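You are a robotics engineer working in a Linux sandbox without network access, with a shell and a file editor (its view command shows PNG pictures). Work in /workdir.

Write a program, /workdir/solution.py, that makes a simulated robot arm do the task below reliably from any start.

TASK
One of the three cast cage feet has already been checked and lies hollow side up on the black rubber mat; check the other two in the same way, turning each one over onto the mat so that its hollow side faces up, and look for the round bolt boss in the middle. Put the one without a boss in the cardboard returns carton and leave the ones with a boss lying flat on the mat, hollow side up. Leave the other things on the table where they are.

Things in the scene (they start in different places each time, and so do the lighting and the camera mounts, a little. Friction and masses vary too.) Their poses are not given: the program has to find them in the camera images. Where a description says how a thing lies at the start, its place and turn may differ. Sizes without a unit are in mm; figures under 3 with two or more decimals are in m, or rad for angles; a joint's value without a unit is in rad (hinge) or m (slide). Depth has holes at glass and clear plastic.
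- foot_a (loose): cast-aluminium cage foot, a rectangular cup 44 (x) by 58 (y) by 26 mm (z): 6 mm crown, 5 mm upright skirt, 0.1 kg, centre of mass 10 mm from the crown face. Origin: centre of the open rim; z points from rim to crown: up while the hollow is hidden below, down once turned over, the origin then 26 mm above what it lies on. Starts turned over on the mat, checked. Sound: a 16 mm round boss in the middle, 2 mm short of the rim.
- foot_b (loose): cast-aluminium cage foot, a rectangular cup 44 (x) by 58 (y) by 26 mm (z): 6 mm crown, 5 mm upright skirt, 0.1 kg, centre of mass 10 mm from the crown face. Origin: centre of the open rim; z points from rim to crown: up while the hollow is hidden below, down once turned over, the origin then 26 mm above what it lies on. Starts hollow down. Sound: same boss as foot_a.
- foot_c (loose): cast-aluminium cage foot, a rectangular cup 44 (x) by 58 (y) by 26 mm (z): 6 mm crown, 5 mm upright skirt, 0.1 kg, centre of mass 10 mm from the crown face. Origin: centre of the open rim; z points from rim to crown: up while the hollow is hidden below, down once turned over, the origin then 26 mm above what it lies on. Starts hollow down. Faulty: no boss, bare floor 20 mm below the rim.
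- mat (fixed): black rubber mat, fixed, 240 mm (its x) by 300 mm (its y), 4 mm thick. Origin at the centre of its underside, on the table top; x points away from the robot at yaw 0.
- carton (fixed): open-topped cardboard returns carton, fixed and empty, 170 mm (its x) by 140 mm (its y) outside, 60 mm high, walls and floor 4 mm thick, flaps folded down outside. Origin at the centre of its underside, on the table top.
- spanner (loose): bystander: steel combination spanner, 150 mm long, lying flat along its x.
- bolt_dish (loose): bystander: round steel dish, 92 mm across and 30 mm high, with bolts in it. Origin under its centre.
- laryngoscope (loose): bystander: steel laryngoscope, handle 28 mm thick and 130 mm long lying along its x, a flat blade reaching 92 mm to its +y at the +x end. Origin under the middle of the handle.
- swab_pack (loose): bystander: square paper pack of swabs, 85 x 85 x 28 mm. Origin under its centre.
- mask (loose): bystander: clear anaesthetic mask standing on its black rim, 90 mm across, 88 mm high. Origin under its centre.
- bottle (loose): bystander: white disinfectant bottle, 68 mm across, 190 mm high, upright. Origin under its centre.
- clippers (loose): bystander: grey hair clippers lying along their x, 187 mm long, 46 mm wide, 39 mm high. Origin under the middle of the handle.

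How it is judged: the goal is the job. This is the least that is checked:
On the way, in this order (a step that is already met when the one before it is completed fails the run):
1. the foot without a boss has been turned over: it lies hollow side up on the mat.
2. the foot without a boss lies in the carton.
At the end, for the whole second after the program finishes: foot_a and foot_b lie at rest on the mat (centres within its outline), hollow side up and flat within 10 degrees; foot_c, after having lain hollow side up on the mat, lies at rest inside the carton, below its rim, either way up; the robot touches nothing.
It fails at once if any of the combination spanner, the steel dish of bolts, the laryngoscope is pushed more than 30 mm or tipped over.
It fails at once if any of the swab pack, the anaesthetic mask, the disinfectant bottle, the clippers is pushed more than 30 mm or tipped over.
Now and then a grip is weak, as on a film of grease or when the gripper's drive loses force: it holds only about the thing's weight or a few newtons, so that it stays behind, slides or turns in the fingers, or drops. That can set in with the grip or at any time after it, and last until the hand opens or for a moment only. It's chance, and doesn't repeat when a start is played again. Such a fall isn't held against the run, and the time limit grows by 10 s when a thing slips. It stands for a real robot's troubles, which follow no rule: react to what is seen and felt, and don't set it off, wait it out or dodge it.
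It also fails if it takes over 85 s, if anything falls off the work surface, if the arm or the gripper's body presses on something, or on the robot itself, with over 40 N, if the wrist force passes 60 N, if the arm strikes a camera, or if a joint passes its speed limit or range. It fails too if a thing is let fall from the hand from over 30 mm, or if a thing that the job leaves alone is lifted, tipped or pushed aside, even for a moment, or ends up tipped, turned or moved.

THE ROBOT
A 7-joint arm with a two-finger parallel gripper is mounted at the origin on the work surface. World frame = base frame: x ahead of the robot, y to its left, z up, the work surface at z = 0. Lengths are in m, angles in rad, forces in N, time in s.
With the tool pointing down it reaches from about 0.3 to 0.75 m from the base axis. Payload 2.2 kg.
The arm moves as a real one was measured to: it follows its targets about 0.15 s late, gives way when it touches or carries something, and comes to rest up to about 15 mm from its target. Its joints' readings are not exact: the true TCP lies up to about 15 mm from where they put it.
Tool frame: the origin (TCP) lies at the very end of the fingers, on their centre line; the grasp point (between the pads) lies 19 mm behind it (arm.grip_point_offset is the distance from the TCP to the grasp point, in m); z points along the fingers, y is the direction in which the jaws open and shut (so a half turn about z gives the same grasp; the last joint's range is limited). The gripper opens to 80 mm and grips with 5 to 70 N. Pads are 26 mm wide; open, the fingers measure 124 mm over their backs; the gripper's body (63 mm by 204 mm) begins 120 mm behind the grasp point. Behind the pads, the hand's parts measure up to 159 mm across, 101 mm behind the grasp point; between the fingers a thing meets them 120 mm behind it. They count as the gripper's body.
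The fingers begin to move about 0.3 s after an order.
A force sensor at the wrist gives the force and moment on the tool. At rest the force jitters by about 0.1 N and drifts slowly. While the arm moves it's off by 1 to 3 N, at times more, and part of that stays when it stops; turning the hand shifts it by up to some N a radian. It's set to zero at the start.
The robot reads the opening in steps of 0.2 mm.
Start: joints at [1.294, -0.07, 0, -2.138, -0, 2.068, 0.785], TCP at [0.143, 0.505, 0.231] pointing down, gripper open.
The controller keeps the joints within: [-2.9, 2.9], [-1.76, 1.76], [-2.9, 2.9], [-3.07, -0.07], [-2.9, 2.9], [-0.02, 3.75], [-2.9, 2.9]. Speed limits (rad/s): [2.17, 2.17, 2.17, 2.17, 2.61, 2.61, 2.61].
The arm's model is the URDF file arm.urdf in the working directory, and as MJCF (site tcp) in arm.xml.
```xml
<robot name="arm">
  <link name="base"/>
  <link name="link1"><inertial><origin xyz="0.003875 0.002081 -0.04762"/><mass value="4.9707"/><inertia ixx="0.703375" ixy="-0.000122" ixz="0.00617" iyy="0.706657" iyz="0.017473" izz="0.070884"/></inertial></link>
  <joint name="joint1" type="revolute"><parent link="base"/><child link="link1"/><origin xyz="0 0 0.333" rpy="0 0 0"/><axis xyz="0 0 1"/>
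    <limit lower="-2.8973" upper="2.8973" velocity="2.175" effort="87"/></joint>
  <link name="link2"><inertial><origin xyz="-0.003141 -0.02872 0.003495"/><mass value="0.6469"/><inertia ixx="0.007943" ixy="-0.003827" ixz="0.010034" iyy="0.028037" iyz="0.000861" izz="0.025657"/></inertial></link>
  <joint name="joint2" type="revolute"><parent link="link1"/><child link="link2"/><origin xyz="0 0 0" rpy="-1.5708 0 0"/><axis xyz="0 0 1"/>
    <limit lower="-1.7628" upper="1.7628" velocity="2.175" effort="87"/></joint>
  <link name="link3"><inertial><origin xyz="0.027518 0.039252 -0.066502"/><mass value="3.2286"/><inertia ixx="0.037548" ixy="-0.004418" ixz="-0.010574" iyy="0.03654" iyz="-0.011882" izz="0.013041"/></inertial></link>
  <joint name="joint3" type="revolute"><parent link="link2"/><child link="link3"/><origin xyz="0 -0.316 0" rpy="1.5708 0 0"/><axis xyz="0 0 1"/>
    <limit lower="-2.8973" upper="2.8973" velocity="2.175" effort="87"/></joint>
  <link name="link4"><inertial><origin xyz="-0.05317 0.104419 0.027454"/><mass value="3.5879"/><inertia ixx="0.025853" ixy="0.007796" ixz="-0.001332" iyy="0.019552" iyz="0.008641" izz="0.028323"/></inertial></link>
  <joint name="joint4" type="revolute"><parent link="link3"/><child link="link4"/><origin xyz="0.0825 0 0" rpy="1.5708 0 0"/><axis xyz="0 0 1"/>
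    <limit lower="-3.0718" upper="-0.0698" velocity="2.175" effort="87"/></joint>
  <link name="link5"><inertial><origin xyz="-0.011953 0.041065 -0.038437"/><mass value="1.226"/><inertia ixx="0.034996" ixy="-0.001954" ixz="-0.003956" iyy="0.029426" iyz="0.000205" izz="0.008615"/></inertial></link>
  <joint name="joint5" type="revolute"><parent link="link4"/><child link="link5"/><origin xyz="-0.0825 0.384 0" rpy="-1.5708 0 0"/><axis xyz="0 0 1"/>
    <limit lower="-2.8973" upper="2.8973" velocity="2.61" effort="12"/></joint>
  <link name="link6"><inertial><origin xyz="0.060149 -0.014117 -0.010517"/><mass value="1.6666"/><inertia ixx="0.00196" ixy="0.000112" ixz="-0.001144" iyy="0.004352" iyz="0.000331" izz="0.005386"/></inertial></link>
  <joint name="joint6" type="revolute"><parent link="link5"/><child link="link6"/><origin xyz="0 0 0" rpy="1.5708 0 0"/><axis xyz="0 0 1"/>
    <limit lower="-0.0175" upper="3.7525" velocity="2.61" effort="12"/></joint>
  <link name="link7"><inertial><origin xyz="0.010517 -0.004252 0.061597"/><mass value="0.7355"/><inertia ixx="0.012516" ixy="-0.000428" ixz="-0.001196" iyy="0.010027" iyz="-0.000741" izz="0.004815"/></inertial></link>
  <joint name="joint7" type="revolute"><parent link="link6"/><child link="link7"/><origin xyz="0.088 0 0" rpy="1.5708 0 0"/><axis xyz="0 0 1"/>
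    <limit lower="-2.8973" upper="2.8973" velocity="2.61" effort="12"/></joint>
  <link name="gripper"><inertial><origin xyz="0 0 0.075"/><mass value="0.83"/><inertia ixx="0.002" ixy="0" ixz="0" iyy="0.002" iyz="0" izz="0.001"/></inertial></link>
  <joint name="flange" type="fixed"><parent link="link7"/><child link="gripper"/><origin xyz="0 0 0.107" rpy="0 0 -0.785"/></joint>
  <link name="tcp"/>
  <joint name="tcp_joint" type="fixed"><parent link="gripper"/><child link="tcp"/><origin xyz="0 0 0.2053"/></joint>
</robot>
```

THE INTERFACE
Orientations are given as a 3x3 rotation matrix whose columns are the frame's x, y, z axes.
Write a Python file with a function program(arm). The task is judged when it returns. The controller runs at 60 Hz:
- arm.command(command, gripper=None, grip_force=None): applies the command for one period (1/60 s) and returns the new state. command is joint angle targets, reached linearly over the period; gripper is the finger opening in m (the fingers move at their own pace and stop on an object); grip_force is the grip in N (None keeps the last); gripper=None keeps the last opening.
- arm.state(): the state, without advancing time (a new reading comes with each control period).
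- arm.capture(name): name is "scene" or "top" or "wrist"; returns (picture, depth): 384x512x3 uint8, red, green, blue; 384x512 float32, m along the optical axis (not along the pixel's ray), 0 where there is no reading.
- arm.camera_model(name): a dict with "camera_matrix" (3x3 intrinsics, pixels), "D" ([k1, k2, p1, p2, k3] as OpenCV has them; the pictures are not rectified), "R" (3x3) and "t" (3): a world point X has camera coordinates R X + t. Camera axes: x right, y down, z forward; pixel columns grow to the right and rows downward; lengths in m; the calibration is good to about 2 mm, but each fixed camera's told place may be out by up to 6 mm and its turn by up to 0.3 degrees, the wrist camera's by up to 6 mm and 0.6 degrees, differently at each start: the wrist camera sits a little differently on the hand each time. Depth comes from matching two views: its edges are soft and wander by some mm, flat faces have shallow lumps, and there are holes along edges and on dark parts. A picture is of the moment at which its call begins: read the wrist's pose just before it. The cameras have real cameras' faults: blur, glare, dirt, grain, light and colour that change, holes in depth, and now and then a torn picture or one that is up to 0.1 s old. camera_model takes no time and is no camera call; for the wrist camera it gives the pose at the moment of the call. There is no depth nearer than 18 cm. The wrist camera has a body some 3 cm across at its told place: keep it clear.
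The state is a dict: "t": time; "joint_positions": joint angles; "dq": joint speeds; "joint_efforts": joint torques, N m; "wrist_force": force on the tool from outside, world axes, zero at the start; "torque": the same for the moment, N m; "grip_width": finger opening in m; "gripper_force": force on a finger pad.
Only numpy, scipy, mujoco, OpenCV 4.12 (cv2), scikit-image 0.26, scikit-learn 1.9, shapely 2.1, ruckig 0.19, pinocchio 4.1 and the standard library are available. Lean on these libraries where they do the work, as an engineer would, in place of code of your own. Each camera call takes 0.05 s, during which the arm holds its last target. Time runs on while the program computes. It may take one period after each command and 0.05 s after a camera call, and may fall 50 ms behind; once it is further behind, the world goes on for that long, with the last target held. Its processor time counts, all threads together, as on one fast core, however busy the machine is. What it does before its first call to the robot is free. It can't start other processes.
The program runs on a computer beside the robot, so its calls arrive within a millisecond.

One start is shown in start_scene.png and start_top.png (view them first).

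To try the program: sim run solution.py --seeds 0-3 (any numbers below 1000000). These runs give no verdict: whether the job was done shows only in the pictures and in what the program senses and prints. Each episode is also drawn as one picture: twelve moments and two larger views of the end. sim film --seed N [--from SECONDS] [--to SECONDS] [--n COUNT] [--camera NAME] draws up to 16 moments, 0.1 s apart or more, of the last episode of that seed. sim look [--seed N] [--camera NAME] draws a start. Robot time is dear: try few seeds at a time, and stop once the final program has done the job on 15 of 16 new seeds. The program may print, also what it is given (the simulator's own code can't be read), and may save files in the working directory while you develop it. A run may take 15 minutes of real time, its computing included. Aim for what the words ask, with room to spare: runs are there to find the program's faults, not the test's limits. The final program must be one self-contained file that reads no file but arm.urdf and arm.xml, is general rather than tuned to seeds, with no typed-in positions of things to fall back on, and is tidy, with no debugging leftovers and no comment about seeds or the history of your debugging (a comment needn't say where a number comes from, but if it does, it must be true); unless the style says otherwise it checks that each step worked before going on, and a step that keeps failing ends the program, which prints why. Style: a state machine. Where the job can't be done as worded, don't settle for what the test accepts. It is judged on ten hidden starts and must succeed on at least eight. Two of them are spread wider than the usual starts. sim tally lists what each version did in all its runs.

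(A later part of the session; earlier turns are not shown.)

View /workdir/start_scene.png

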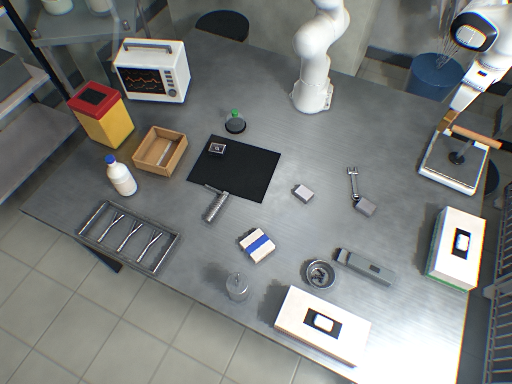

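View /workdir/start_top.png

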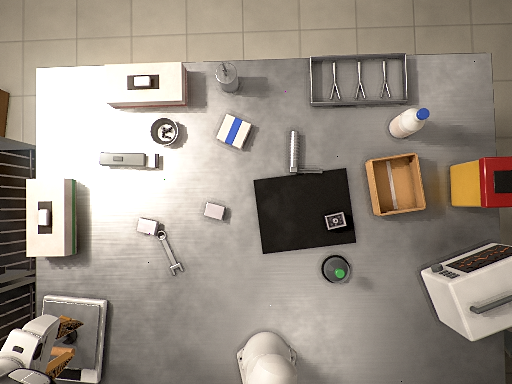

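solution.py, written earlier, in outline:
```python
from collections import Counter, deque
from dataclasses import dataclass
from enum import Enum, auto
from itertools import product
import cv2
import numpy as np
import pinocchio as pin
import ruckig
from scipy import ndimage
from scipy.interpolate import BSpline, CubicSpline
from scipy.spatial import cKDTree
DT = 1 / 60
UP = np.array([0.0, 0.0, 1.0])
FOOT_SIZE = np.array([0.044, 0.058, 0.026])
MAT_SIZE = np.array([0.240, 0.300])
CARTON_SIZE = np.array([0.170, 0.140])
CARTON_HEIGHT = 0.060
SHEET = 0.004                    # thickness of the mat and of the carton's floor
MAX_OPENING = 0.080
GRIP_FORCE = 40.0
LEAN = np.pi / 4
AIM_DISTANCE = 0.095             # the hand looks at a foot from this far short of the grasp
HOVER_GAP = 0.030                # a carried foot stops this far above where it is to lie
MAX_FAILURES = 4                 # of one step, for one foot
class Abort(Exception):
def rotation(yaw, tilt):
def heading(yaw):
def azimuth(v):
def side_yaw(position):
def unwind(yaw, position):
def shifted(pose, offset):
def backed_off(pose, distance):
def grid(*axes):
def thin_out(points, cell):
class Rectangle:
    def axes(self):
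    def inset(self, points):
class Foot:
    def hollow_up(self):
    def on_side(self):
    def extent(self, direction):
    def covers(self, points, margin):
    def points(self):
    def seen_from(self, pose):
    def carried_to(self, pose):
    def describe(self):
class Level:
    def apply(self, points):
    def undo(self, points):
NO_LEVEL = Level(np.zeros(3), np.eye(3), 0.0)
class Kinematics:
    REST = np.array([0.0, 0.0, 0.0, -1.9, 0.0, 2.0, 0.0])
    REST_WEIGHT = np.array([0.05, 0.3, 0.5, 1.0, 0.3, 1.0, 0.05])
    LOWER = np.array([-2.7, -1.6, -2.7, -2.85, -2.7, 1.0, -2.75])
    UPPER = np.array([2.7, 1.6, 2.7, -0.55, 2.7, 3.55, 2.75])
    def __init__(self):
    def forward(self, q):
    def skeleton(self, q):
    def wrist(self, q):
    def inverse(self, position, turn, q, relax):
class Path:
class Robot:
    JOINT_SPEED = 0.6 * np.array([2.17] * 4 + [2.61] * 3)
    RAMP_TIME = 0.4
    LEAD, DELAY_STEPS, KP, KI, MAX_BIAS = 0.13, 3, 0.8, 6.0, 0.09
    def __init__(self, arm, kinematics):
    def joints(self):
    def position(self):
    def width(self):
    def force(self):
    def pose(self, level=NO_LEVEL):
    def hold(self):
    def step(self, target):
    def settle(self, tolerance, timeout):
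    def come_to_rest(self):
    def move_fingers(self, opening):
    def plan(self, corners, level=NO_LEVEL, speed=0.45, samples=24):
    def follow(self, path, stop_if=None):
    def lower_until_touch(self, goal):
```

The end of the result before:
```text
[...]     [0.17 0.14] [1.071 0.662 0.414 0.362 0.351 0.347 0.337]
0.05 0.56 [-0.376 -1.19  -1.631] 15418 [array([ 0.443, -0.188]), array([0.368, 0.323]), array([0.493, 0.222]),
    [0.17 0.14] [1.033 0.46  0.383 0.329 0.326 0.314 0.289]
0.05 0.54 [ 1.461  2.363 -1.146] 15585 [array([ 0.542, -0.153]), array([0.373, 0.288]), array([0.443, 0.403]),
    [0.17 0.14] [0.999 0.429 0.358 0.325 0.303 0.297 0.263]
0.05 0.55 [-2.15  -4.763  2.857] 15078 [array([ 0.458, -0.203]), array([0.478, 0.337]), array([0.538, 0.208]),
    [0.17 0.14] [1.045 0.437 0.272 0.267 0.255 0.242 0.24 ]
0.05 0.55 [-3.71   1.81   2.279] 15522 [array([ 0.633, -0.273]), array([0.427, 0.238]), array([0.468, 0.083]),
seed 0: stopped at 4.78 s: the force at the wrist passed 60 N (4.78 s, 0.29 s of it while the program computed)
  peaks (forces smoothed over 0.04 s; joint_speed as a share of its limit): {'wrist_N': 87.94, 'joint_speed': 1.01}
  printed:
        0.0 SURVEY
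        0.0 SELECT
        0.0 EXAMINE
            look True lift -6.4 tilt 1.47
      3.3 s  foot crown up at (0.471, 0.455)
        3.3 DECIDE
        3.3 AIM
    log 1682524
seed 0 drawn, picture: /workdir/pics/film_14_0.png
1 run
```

```bash
cd /workdir; cat > dev/l.py <<'E'
import pickle,sys,numpy as np
np.set_printoptions(precision=3,suppress=True,linewidth=220)
L=pickle.load(open(f'dev/log_{sys.argv[1]}.pkl','rb')); a,b,n=float(sys.argv[2]),float(sys.argv[3]),int(sys.argv[4])
sys.path.insert(0,'.')
from solution import KINEMATICS as K
for t,tg,se,c,q,f,w,gf in [s for s in L['steps'] if a<=s[0]<=b][::n]:
    p=K.forward(q)[0]
    print('%.2f'%t,tg.round(2),(se-q),(p*1e3).round(0),((p-K.forward(se)[0])*1e3).round(1),f.round(1),'%.1f %.0f'%(w*1e3,gf))
E
python dev/l.py 1682524 0 5 3
```

View /workdir/pics/film_14_0.png

```text
0.86 [ 1.29 -0.07  0.   -2.14 -0.    2.07  0.78] [-0. -0.  0. -0. -0. -0.  0.] [143. 504. 230.] [ 0.  0. -0.] [-0.  -0.2  0.1] 80.5 0
0.91 [ 1.29 -0.07 -0.   -2.14 -0.    2.07  0.78] [-0.  0. -0.  0. -0. -0. -0.] [143. 504. 230.] [-0.  0.  0.] [ 0.1 -0.1  0.1] 80.5 0
0.96 [ 1.29 -0.07 -0.   -2.14 -0.    2.07  0.77] [-0.001  0.    -0.     0.    -0.    -0.    -0.002] [143. 504. 230.] [-0.5  0.1 -0. ] [-0.2 -0.1  0.2] 80.5 0
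1.01 [ 1.29 -0.07 -0.01 -2.14 -0.    2.07  0.75] [-0.002  0.001 -0.002  0.001 -0.    -0.    -0.012] [144. 504. 230.] [-2.2  0.3 -0.1] [-0.7  0.3 -0.3] 80.5 0
1.06 [ 1.28 -0.07 -0.01 -2.14 -0.    2.07  0.72] [-0.005  0.002 -0.003  0.002 -0.    -0.    -0.024] [146. 503. 230.] [-4.7  0.7 -0.2] [-2.7  1.3 -0.1] 80.5 0
1.11 [ 1.27 -0.06 -0.02 -2.13 -0.    2.07  0.67] [-0.007  0.003 -0.003  0.004 -0.001 -0.001 -0.03 ] [152. 502. 230.] [-5.9  0.5 -0.2] [-3.5  1.7 -0.3] 80.5 0
1.16 [ 1.25 -0.06 -0.03 -2.13 -0.    2.07  0.61] [-0.006  0.006  0.     0.008 -0.001 -0.001 -0.027] [163. 498. 230.] [-4.  -1.1 -0.2] [-3.5  1.9 -0.1] 80.4 0
1.21 [ 1.23 -0.05 -0.04 -2.12 -0.    2.07  0.54] [-0.001  0.01   0.007  0.012 -0.    -0.002 -0.013] [181. 492. 230.] [ 1.2 -4.2 -0.1] [-1.9  2.8 -0.8] 80.2 0
1.26 [ 1.22 -0.05 -0.05 -2.11 -0.    2.06  0.47] [ 0.007  0.013  0.015  0.015  0.    -0.003  0.008] [203. 485. 231.] [ 9.1 -8.1  0.2] [-2.4  0.5 -0.4] 80.0 0
1.31 [ 1.2  -0.04 -0.06 -2.1  -0.    2.06  0.39] [ 0.017  0.014  0.023  0.015  0.    -0.004  0.033] [226. 478. 231.] [ 17.6 -11.8   0.8] [-1.8 -0.1 -1. ] 80.0 0
1.36 [ 1.18 -0.03 -0.06 -2.09 -0.    2.06  0.32] [ 0.026  0.012  0.026  0.012  0.    -0.006  0.053] [247. 473. 232.] [ 23.6 -13.8   1.4] [ 3.   0.8 -1.2] 80.0 0
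1.41 [ 1.16 -0.01 -0.07 -2.07 -0.    2.06  0.25] [ 0.028  0.008  0.022  0.008  0.001 -0.008  0.059] [263. 471. 232.] [ 23.8 -12.4   1.6] [ 3.1 -1.2 -0.2] 80.0 0
1.46 [ 1.13 -0.   -0.08 -2.06 -0.    2.06  0.17] [ 0.02   0.004  0.014  0.004  0.001 -0.01   0.051] [272. 473. 232.] [17.6 -7.5  1. ] [ 1.9 -2.  -0.2] 80.0 0
1.51 [ 1.11  0.01 -0.08 -2.04  0.    2.05  0.1 ] [ 0.004 -0.001  0.006  0.001  0.002 -0.013  0.033] [276. 477. 230.] [ 7.1 -0.2 -0.3] [-0.2  0.3 -0.2] 80.0 0
1.56 [ 1.09  0.03 -0.09 -2.02  0.    2.05  0.03] [-0.013 -0.006 -0.001  0.     0.004 -0.016  0.012] [281. 481. 229.] [-3.6  7.1 -1.9] [-5.2  2.3  0.2] 80.0 0
1.61 [ 1.07  0.05 -0.09 -2.    0.    2.04 -0.05] [-0.023 -0.009 -0.005  0.     0.005 -0.019 -0.002] [290. 483. 227.] [-9.8 11.9 -3.4] [-6.3  4.6  0.6] 80.0 0
1.66 [ 1.04  0.06 -0.09 -1.98  0.01  2.04 -0.12] [-0.021 -0.01  -0.006  0.001  0.007 -0.022 -0.005] [306. 480. 226.] [-8.4 12.2 -4. ] [-6.2  3.5  0.5] 80.0 0
1.71 [ 1.02  0.08 -0.09 -1.95  0.01  2.03 -0.19] [-0.008 -0.009 -0.002  0.     0.009 -0.021  0.005] [330. 471. 227.] [ 0.4  6.6 -3.5] [-3.5  3.7 -1.1] 80.0 0
1.76 [ 1.    0.1  -0.1  -1.93  0.01  2.03 -0.26] [ 0.011 -0.008  0.006 -0.002  0.011 -0.017  0.024] [359. 457. 228.] [13.4 -3.6 -2. ] [-1.7  1.7 -1.8] 80.0 0
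1.81 [ 0.97  0.12 -0.1  -1.9   0.01  2.02 -0.33] [ 0.031 -0.005  0.012 -0.005  0.011 -0.01   0.043] [385. 443. 231.] [ 24.6 -14.4   0.1] [ 1.6 -1.7 -1.2] 80.0 0
1.86 [ 0.95  0.15 -0.09 -1.87  0.02  2.02 -0.4 ] [ 0.043 -0.002  0.013 -0.006  0.006 -0.004  0.056] [405. 434. 232.] [ 28.4 -20.5   2. ] [ 5.  -6.4  0.2] 80.0 0
1.91 [ 0.92  0.17 -0.09 -1.84  0.02  2.01 -0.48] [ 0.04   0.001  0.01  -0.005 -0.004  0.001  0.057] [415. 433. 233.] [ 22.9 -18.5   3. ] [ 3.7 -6.1  1.1] 80.0 0
1.96 [ 0.89  0.2  -0.09 -1.81  0.02  2.   -0.55] [ 0.024  0.004  0.002 -0.001 -0.012  0.002  0.044] [417. 439. 233.] [ 9.8 -8.6  2.9] [ 1.5 -4.8  0.7] 80.0 0
2.01 [ 0.87  0.22 -0.09 -1.78  0.02  2.   -0.61] [ 0.     0.005 -0.008  0.001 -0.012  0.001  0.021] [417. 450. 232.] [-6.1  5.2  2.4] [-2.7 -1.1  1.4] 80.0 0
2.06 [ 0.84  0.25 -0.08 -1.75  0.02  2.   -0.68] [-0.024  0.005 -0.014  0.002 -0.01   0.001 -0.003] [419. 459. 229.] [-19.2  18.    2.4] [-7.4  3.8  2.2] 80.0 0
2.11 [ 0.82  0.29 -0.07 -1.73  0.02  2.01 -0.75] [-0.039  0.004 -0.011 -0.001 -0.008  0.004 -0.014] [429. 461. 223.] [-24.3  23.2   2.5] [-9.4  6.2  3.3] 80.0 0
2.16 [ 0.79  0.32 -0.07 -1.72  0.02  2.04 -0.8 ] [-0.036 -0.    -0.002 -0.009 -0.004  0.017 -0.008] [449. 452. 212.] [-18.9  16.8   2.3] [-9.8  5.8  3. ] 80.0 0
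2.21 [ 0.77  0.36 -0.06 -1.72  0.02  2.07 -0.83] [-0.013 -0.01   0.009 -0.021 -0.002  0.032  0.019] [477. 432. 194.] [-4.1  0.4  0.7] [-6.7  1.8  5.5] 80.0 0
2.26 [ 0.76  0.38 -0.05 -1.73  0.02  2.11 -0.85] [ 0.023 -0.029  0.018 -0.033 -0.003  0.034  0.058] [504. 410. 169.] [ 15.6 -20.2  -6.2] [ 4.  -2.2  6.3] 80.0 0
2.31 [ 0.75  0.4  -0.04 -1.74  0.02  2.13 -0.86] [ 0.057 -0.056  0.016 -0.039 -0.004  0.02   0.086] [523. 393. 138.] [ 30.4 -36.2 -20.1] [ 6.6 -8.4  2.1] 80.0 0
2.36 [ 0.75  0.41 -0.04 -1.75  0.02  2.16 -0.86] [ 0.078 -0.083 -0.001 -0.04  -0.007 -0.002  0.088] [527. 392. 108.] [ 32.2 -36.9 -36.4] [  6.9 -12.4  -6.2] 80.0 0
2.41 [ 0.75  0.42 -0.04 -1.75  0.02  2.17 -0.86] [ 0.074 -0.101 -0.03  -0.04  -0.008 -0.022  0.068] [515. 410.  88.] [ 19.5 -18.6 -46.9] [  6.4  -9.9 -10.8] 80.0 0
2.46 [ 0.75  0.42 -0.04 -1.75  0.02  2.17 -0.86] [ 0.047 -0.1   -0.06  -0.042 -0.009 -0.031  0.026] [492. 442.  83.] [ -3.   13.3 -45. ] [ -2.4  -3.2 -11.6] 80.0 0
2.51 [ 0.75  0.42 -0.04 -1.75  0.02  2.18 -0.86] [ 0.    -0.08  -0.073 -0.048 -0.009 -0.027 -0.023] [470. 476.  96.] [-25.6  46.6 -29.2] [ -9.5   4.8 -10.4] 80.0 0
2.56 [ 0.75  0.42 -0.04 -1.75  0.02  2.18 -0.86] [-0.048 -0.041 -0.061 -0.05  -0.003 -0.019 -0.062] [458. 497. 122.] [-37.7  67.9  -2.8] [-13.4  12.9  -2.2] 80.0 0
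2.61 [ 0.75  0.42 -0.04 -1.75  0.02  2.18 -0.86] [-0.08   0.012 -0.028 -0.045  0.007  0.008 -0.076] [461. 494. 153.] [-34.9  65.1  27.8] [-13.2  11.8   2.5] 80.0 0
2.66 [ 0.75  0.42 -0.04 -1.75  0.02  2.18 -0.86] [-0.084  0.065  0.013 -0.031  0.013  0.04  -0.07 ] [475. 470. 179.] [-20.7  41.6  53.8] [-4.8  3.7  6. ] 80.0 0
2.71 [ 0.75  0.42 -0.04 -1.75  0.02  2.18 -0.86] [-0.068  0.108  0.047 -0.01   0.013  0.061 -0.048] [491. 440. 196.] [-4.1 11.1 70.4] [-0.9 -1.7  4.9] 80.0 0
2.76 [ 0.75  0.42 -0.04 -1.75  0.02  2.18 -0.86] [-0.045  0.136  0.067  0.013  0.013  0.068 -0.025] [504. 414. 202.] [  8.2 -15.4  76.8] [ 3.1 -5.2  3.5] 80.0 0
2.81 [ 0.75  0.42 -0.04 -1.75  0.02  2.18 -0.86] [-0.026  0.148  0.072  0.033  0.013  0.068 -0.011] [508. 397. 200.] [ 13.  -32.1  74.9] [ 1.9 -8.   2.5] 80.0 0
2.86 [ 0.75  0.42 -0.04 -1.75  0.02  2.18 -0.86] [-0.02   0.148  0.072  0.047  0.013  0.068 -0.008] [506. 390. 194.] [ 10.9 -38.7  68.6] [-0.  -6.5  0.5] 80.0 0
2.91 [ 0.75  0.42 -0.04 -1.75  0.02  2.18 -0.86] [-0.022  0.144  0.067  0.056  0.013  0.067 -0.008] [500. 391. 187.] [  4.8 -37.7  61.7] [-1.5 -3.7 -1.5] 80.0 0
2.96 [ 0.75  0.42 -0.04 -1.75  0.02  2.18 -0.86] [-0.028  0.138  0.06   0.059  0.013  0.065 -0.009] [494. 397. 182.] [ -1.5 -32.4  56.5] [-3.8 -0.8 -0.9] 80.0 0
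3.01 [ 0.75  0.42 -0.04 -1.75  0.02  2.18 -0.86] [-0.036  0.133  0.056  0.06   0.013  0.062 -0.013] [489. 402. 179.] [ -6.3 -26.5  53.6] [-5.1 -0.8 -0.9] 80.0 0
3.06 [ 0.75  0.42 -0.04 -1.75  0.02  2.18 -0.86] [-0.042  0.131  0.054  0.06   0.013  0.06  -0.016] [486. 406. 178.] [ -9.2 -22.6  52.5] [-3.5  0.9 -0.3] 80.0 0
3.11 [ 0.75  0.42 -0.04 -1.75  0.02  2.18 -0.86] [-0.045  0.131  0.054  0.059  0.013  0.06  -0.016] [485. 408. 178.] [-10.  -21.1  52.6] [-3.5  0.6  0. ] 80.0 0
3.16 [ 0.75  0.42 -0.04 -1.75  0.02  2.18 -0.86] [-0.045  0.131  0.055  0.058  0.013  0.06  -0.016] [486. 408. 178.] [ -9.5 -21.2  53.1] [-3.3 -0.9 -0.3] 80.0 0
3.21 [ 0.75  0.42 -0.04 -1.75  0.02  2.18 -0.86] [-0.044  0.131  0.057  0.058  0.013  0.06  -0.016] [487. 407. 179.] [ -8.5 -21.8  53.4] [-3.  -1.3  0. ] 80.0 0
3.26 [ 0.75  0.42 -0.04 -1.75  0.02  2.18 -0.86] [-0.044  0.131  0.058  0.057  0.013  0.06  -0.016] [488. 406. 179.] [ -7.7 -22.6  53.6] [-2.3 -0.9  0.3] 80.0 0
3.46 [ 0.75  0.42 -0.04 -1.75  0.02  2.18 -0.86] [-0.044  0.131  0.059  0.057  0.013  0.06  -0.016] [488. 406. 179.] [ -7.1 -23.2  53.9] [-2.9 -0.8  0.2] 80.0 0
3.51 [ 0.74  0.42 -0.04 -1.75  0.02  2.17 -0.86] [-0.044  0.129  0.057  0.058  0.013  0.059 -0.016] [487. 407. 177.] [ -8.3 -22.3  52.3] [ -1.5 -11.6   7.5] 80.0 0
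3.56 [ 0.74  0.42 -0.03 -1.75  0.03  2.17 -0.88] [-0.038  0.108  0.033  0.056  0.01   0.035 -0.02 ] [483. 419. 167.] [-12.5 -10.   41.6] [ 0.5 -8.2  8.1] 80.0 0
3.61 [ 0.72  0.43 -0.03 -1.75  0.05  2.17 -0.9 ] [-0.035  0.061 -0.001  0.05   0.01  -0.004 -0.033] [474. 438. 142.] [-21.7   9.5  17.2] [-4.7  1.7  1.1] 80.0 0
3.66 [ 0.7   0.43 -0.01 -1.74  0.08  2.16 -0.94] [-0.039 -0.    -0.026  0.037  0.017 -0.043 -0.055] [467. 455. 112.] [-29.5  26.  -13. ] [-10.5   4.8  -3.2] 80.0 0
3.71 [ 0.67  0.44 -0.   -1.72  0.12  2.15 -0.99] [-0.045 -0.058 -0.029  0.015  0.026 -0.07  -0.068] [469. 461.  86.] [-28.4  32.4 -39.3] [-12.1   6.4  -7.7] 80.0 0
3.76 [ 0.64  0.45  0.02 -1.7   0.16  2.13 -1.05] [-0.043 -0.097 -0.013 -0.012  0.03  -0.084 -0.062] [486. 456.  72.] [-13.3  27.4 -52.6] [ -9.6   6.7 -10.2] 80.0 0
3.81 [ 0.6   0.47  0.04 -1.67  0.21  2.09 -1.11] [-0.027 -0.104  0.011 -0.038  0.024 -0.085 -0.033] [514. 442.  78.] [ 13.2  13.9 -47.2] [ -3.1   4.9 -11.9] 80.0 0
3.86 [ 0.55  0.5   0.06 -1.63  0.26  2.05 -1.18] [ 0.004 -0.081  0.03  -0.06   0.004 -0.057  0.013] [542. 422. 101.] [ 39.   -5.5 -24.4] [ 3.4  0.4 -6.2] 80.0 0
3.91 [ 0.51  0.53  0.07 -1.59  0.3   2.   -1.23] [ 0.044 -0.036  0.035 -0.075 -0.027  0.001  0.062] [557. 404. 134.] [ 51.8 -23.5   9.1] [ 9.6 -6.9  0.3] 80.0 0
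3.96 [ 0.48  0.57  0.09 -1.54  0.33  1.95 -1.28] [ 0.081  0.019  0.02  -0.069 -0.058  0.069  0.094] [552. 394. 168.] [ 44.1 -32.3  43.2] [  6.5 -10.5   7.7] 80.0 0
4.01 [ 0.44  0.61  0.11 -1.48  0.36  1.9  -1.32] [ 0.103  0.07  -0.012 -0.036 -0.076  0.117  0.097] [529. 398. 191.] [ 19.6 -28.4  66.3] [  1.8 -11.3  13.6] 80.0 0
4.06 [ 0.41  0.65  0.12 -1.43  0.38  1.84 -1.35] [ 0.096  0.101 -0.048  0.017 -0.073  0.116  0.071] [502. 412. 194.] [-10.2 -13.8  69.2] [-2.9 -9.9 16.8] 80.0 0
4.11 [ 0.39  0.69  0.14 -1.37  0.4   1.79 -1.38] [ 0.06   0.102 -0.071  0.072 -0.052  0.065  0.039] [478. 432. 175.] [-35.6   6.7  50.1] [-5.4 -2.2 12.3] 80.0 0
4.16 [ 0.37  0.73  0.15 -1.31  0.41  1.74 -1.4 ] [ 0.01   0.072 -0.072  0.107 -0.028 -0.007  0.015] [464. 451. 141.] [-51.2  25.5  16.2] [-9.3  0.4  3.7] 80.0 0
4.21 [ 0.35  0.78  0.16 -1.25  0.42  1.69 -1.41] [-0.037  0.022 -0.049  0.119 -0.002 -0.069 -0.003] [461. 457. 100.] [-55.7  32.3 -25.1] [-6.   9.   7.6] 80.0 0
4.26 [ 0.33  0.82  0.17 -1.19  0.43  1.64 -1.42] [-0.064 -0.033 -0.012  0.121  0.019 -0.103 -0.013] [464. 445.  56.] [-54.7  20.7 -68.6] [-6.1  6.8 -0.6] 80.0 0
4.31 [ 0.32  0.86  0.19 -1.13  0.43  1.6  -1.43] [-0.062 -0.079  0.023  0.107 -0.    -0.095  0.011] [469. 430.  29.] [-50.6   5.  -94.5] [-13.2  20.4  47.6] 80.0 36
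4.36 [ 0.31  0.91  0.2  -1.07  0.44  1.56 -1.43] [-0.031 -0.093  0.032  0.066 -0.037 -0.043  0.035] [482. 421.  39.] [-39.   -3.1 -82.1] [ -6.6   3.7 -10.4] 80.0 0
4.41 [ 0.3   0.95  0.21 -1.02  0.44  1.53 -1.44] [ 0.011 -0.082  0.036  0.019 -0.034  0.011  0.038] [507. 401.  61.] [-15.3 -23.3 -56.9] [-3.4 -2.3 -9. ] 80.0 0
4.46 [ 0.29  1.    0.22 -0.97  0.44  1.51 -1.44] [ 0.056 -0.049  0.02  -0.032 -0.031  0.058  0.033] [533. 387.  99.] [ 10.4 -37.4 -14.1] [ 5.2 -6.5 -6.2] 80.0 0
4.51 [ 0.29  1.03  0.22 -0.94  0.43  1.49 -1.44] [ 0.089 -0.003 -0.009 -0.071 -0.027  0.086  0.016] [554. 383. 142.] [ 29.9 -41.   34.7] [  8.  -11.7   9.7] 80.0 0
4.56 [ 0.29  1.06  0.23 -0.91  0.43  1.49 -1.44] [ 0.096  0.039 -0.042 -0.08  -0.019  0.095 -0.011] [558. 391. 171.] [ 33.6 -32.5  70.7] [  6.2 -10.9  19.7] 80.0 0
4.61 [ 0.29  1.07  0.23 -0.91  0.42  1.49 -1.45] [ 0.073  0.062 -0.062 -0.057 -0.003  0.086 -0.034] [545. 409. 170.] [ 20.2 -14.2  78.3] [ 3.6 -7.9 24.4] 80.0 0
4.66 [ 0.29  1.07  0.24 -0.91  0.42  1.49 -1.45] [ 0.022  0.051 -0.061 -0.017  0.022  0.052 -0.042] [521. 432. 137.] [-4.   8.1 50.7] [ 2.  -3.5 17.4] 80.0 0
4.71 [ 0.29  1.08  0.24 -0.91  0.42  1.49 -1.45] [-0.04   0.005 -0.042  0.025  0.046 -0.01  -0.041] [494. 451.  79.] [-31.1  27.2  -3.7] [-5.8  4.   5.7] 80.0 0
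4.76 [ 0.29  1.08  0.24 -0.91  0.42  1.49 -1.45] [-0.095 -0.058 -0.008  0.045  0.057 -0.073 -0.029] [473. 459.  19.] [-52.1  35.4 -63.3] [-13.7   7.   -6.7] 80.0 1
```

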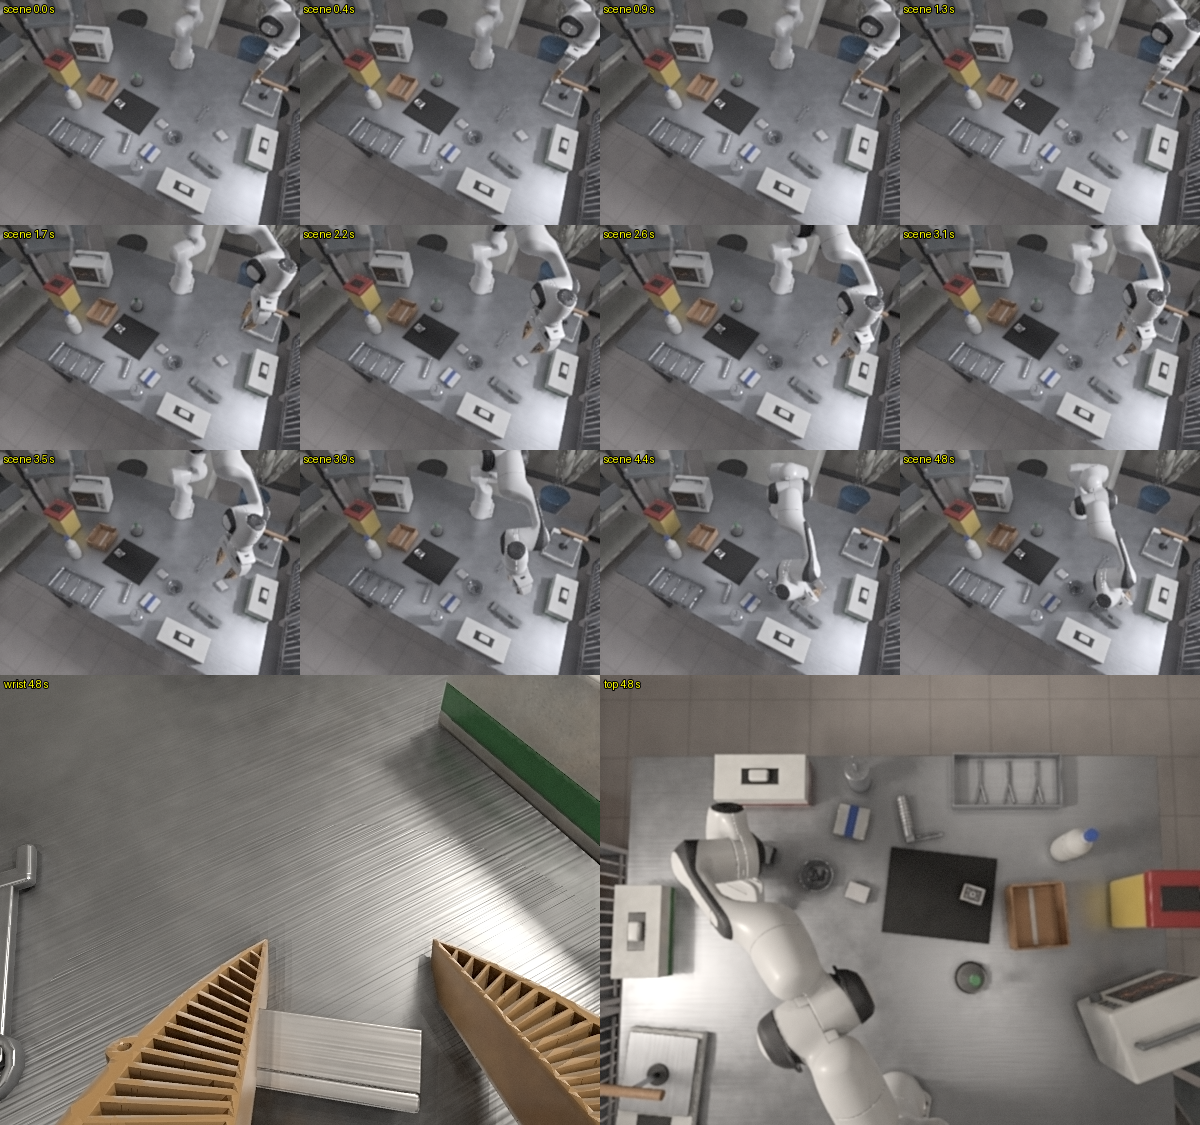

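```bash
cd /workdir; cp dev/log_1682524.pkl dev/osc.pkl; cat > dev/sur.py <<'E'
import numpy as np, pinocchio as pin, pickle
m=pin.buildModelFromUrdf('arm.urdf');d=m.createData();G=m.getFrameId('gripper')
ARM=np.array([.178,.224,.163,.0147,.0793,.0414,.0268])
class Sur:
    # x: Kq7 D7 F7 Kt Kr Dt Dr delay tau
    def __init__(s,x,q): s.x=x; s.q=q.copy(); s.v=np.zeros(7); s.h=[q.copy()]*14; s.f=q.copy(); s.z=np.zeros(7); s.ext=None
    def step(s,c,n=3):
        x=s.x; s.h=s.h[1:]+[np.array(c)]; dt=1/60/n
        J=pin.computeFrameJacobian(m,d,s.q,G,pin.LOCAL_WORLD_ALIGNED); Jt=J[:3].T@J[:3];Jr=J[3:].T@J[3:]
        K=np.diag(x[:7])+x[21]*Jt+x[22]*Jr; D=np.diag(x[7:14])+x[23]*Jt+x[24]*Jr
        M=pin.crba(m,d,s.q); M=np.triu(M)+np.triu(M,1).T+np.diag(ARM); C=pin.computeCoriolisMatrix(m,d,s.q,s.v)@s.v
        for i in range(n):
            u=12+(i+1)/n-x[25]*60; k=min(int(u),12); cc=s.h[k]+(u-k)*(s.h[k+1]-s.h[k]); s.f+=(cc-s.f)*dt/(dt+x[26])
            b=M@s.v+dt*(K@(s.f-s.q)-C+(0 if s.ext is None else s.ext)); v=s.v
            for _ in range(3): v=np.linalg.solve(M+dt*D+dt*dt*K+dt*np.diag(x[14:21]/np.maximum(abs(v),.002)),b)
            s.v=v; s.q=s.q+dt*v
        return s.q
def data():
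    log,_=pickle.load(open('dev/probe.pkl','rb'))
    C=np.array([l[0] for l in log]);C[:,6]=np.clip(C[:,6],-2.9,2.9);Q=np.array([l[1]['joint_positions'] for l in log])
    S=[s for s in pickle.load(open('dev/osc.pkl','rb'))['steps'] if s[0]<4.28]
    return [(C[:540],Q[:540]),(np.array([s[3] for s in S]),np.array([s[4] for s in S]))]
if __name__=='__main__':
    from scipy.optimize import least_squares
    from multiprocessing import Pool
    np.set_printoptions(precision=3,suppress=True,linewidth=170)
    Dt=data(); x0=np.r_[40,30,50,25,35,25,10,4,6,5,5,3,2,1,[.6]*7,400,15,37,2,.03,.02]
    def res(l):
        x=x0*np.exp(l); x[25]=min(x[25],.19); r=[]
        for C,Q in Dt:
            s=Sur(x,Q[0]); r.append((np.array([s.step(c) for c in C])-Q).ravel())
        return np.r_[np.concatenate(r),.01*l]
    P=Pool(4)
    def jac(l):
        R=P.map(res,[l]+[l+.02*e for e in np.eye(27)]); return (np.array(R[1:])-R[0]).T/.02
    o=least_squares(res,np.zeros(27),jac,max_nfev=25); x=x0*np.exp(o.x); print(x,o.fun.std(),o.fun[:3780].reshape(-1,7).std(0),o.fun[3780:-27].reshape(-1,7).std(0)); np.save('dev/x.npy',x)
E
OMP_NUM_THREADS=1 python dev/sur.py
```

```text
[ 40.99   34.762  44.827  16.973  37.609  23.378   9.651   5.246   6.06    5.366   5.146   3.581   1.956   1.103   0.829   2.042   0.864   0.374   0.978   0.874   0.44
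 729.945  15.076  29.475   1.786   0.056   0.015] 0.002461556951271679 [0.001 0.002 0.001 0.002 0.002 0.002 0.003] [0.002 0.003 0.002 0.006 0.001 0.003 0.002]
```

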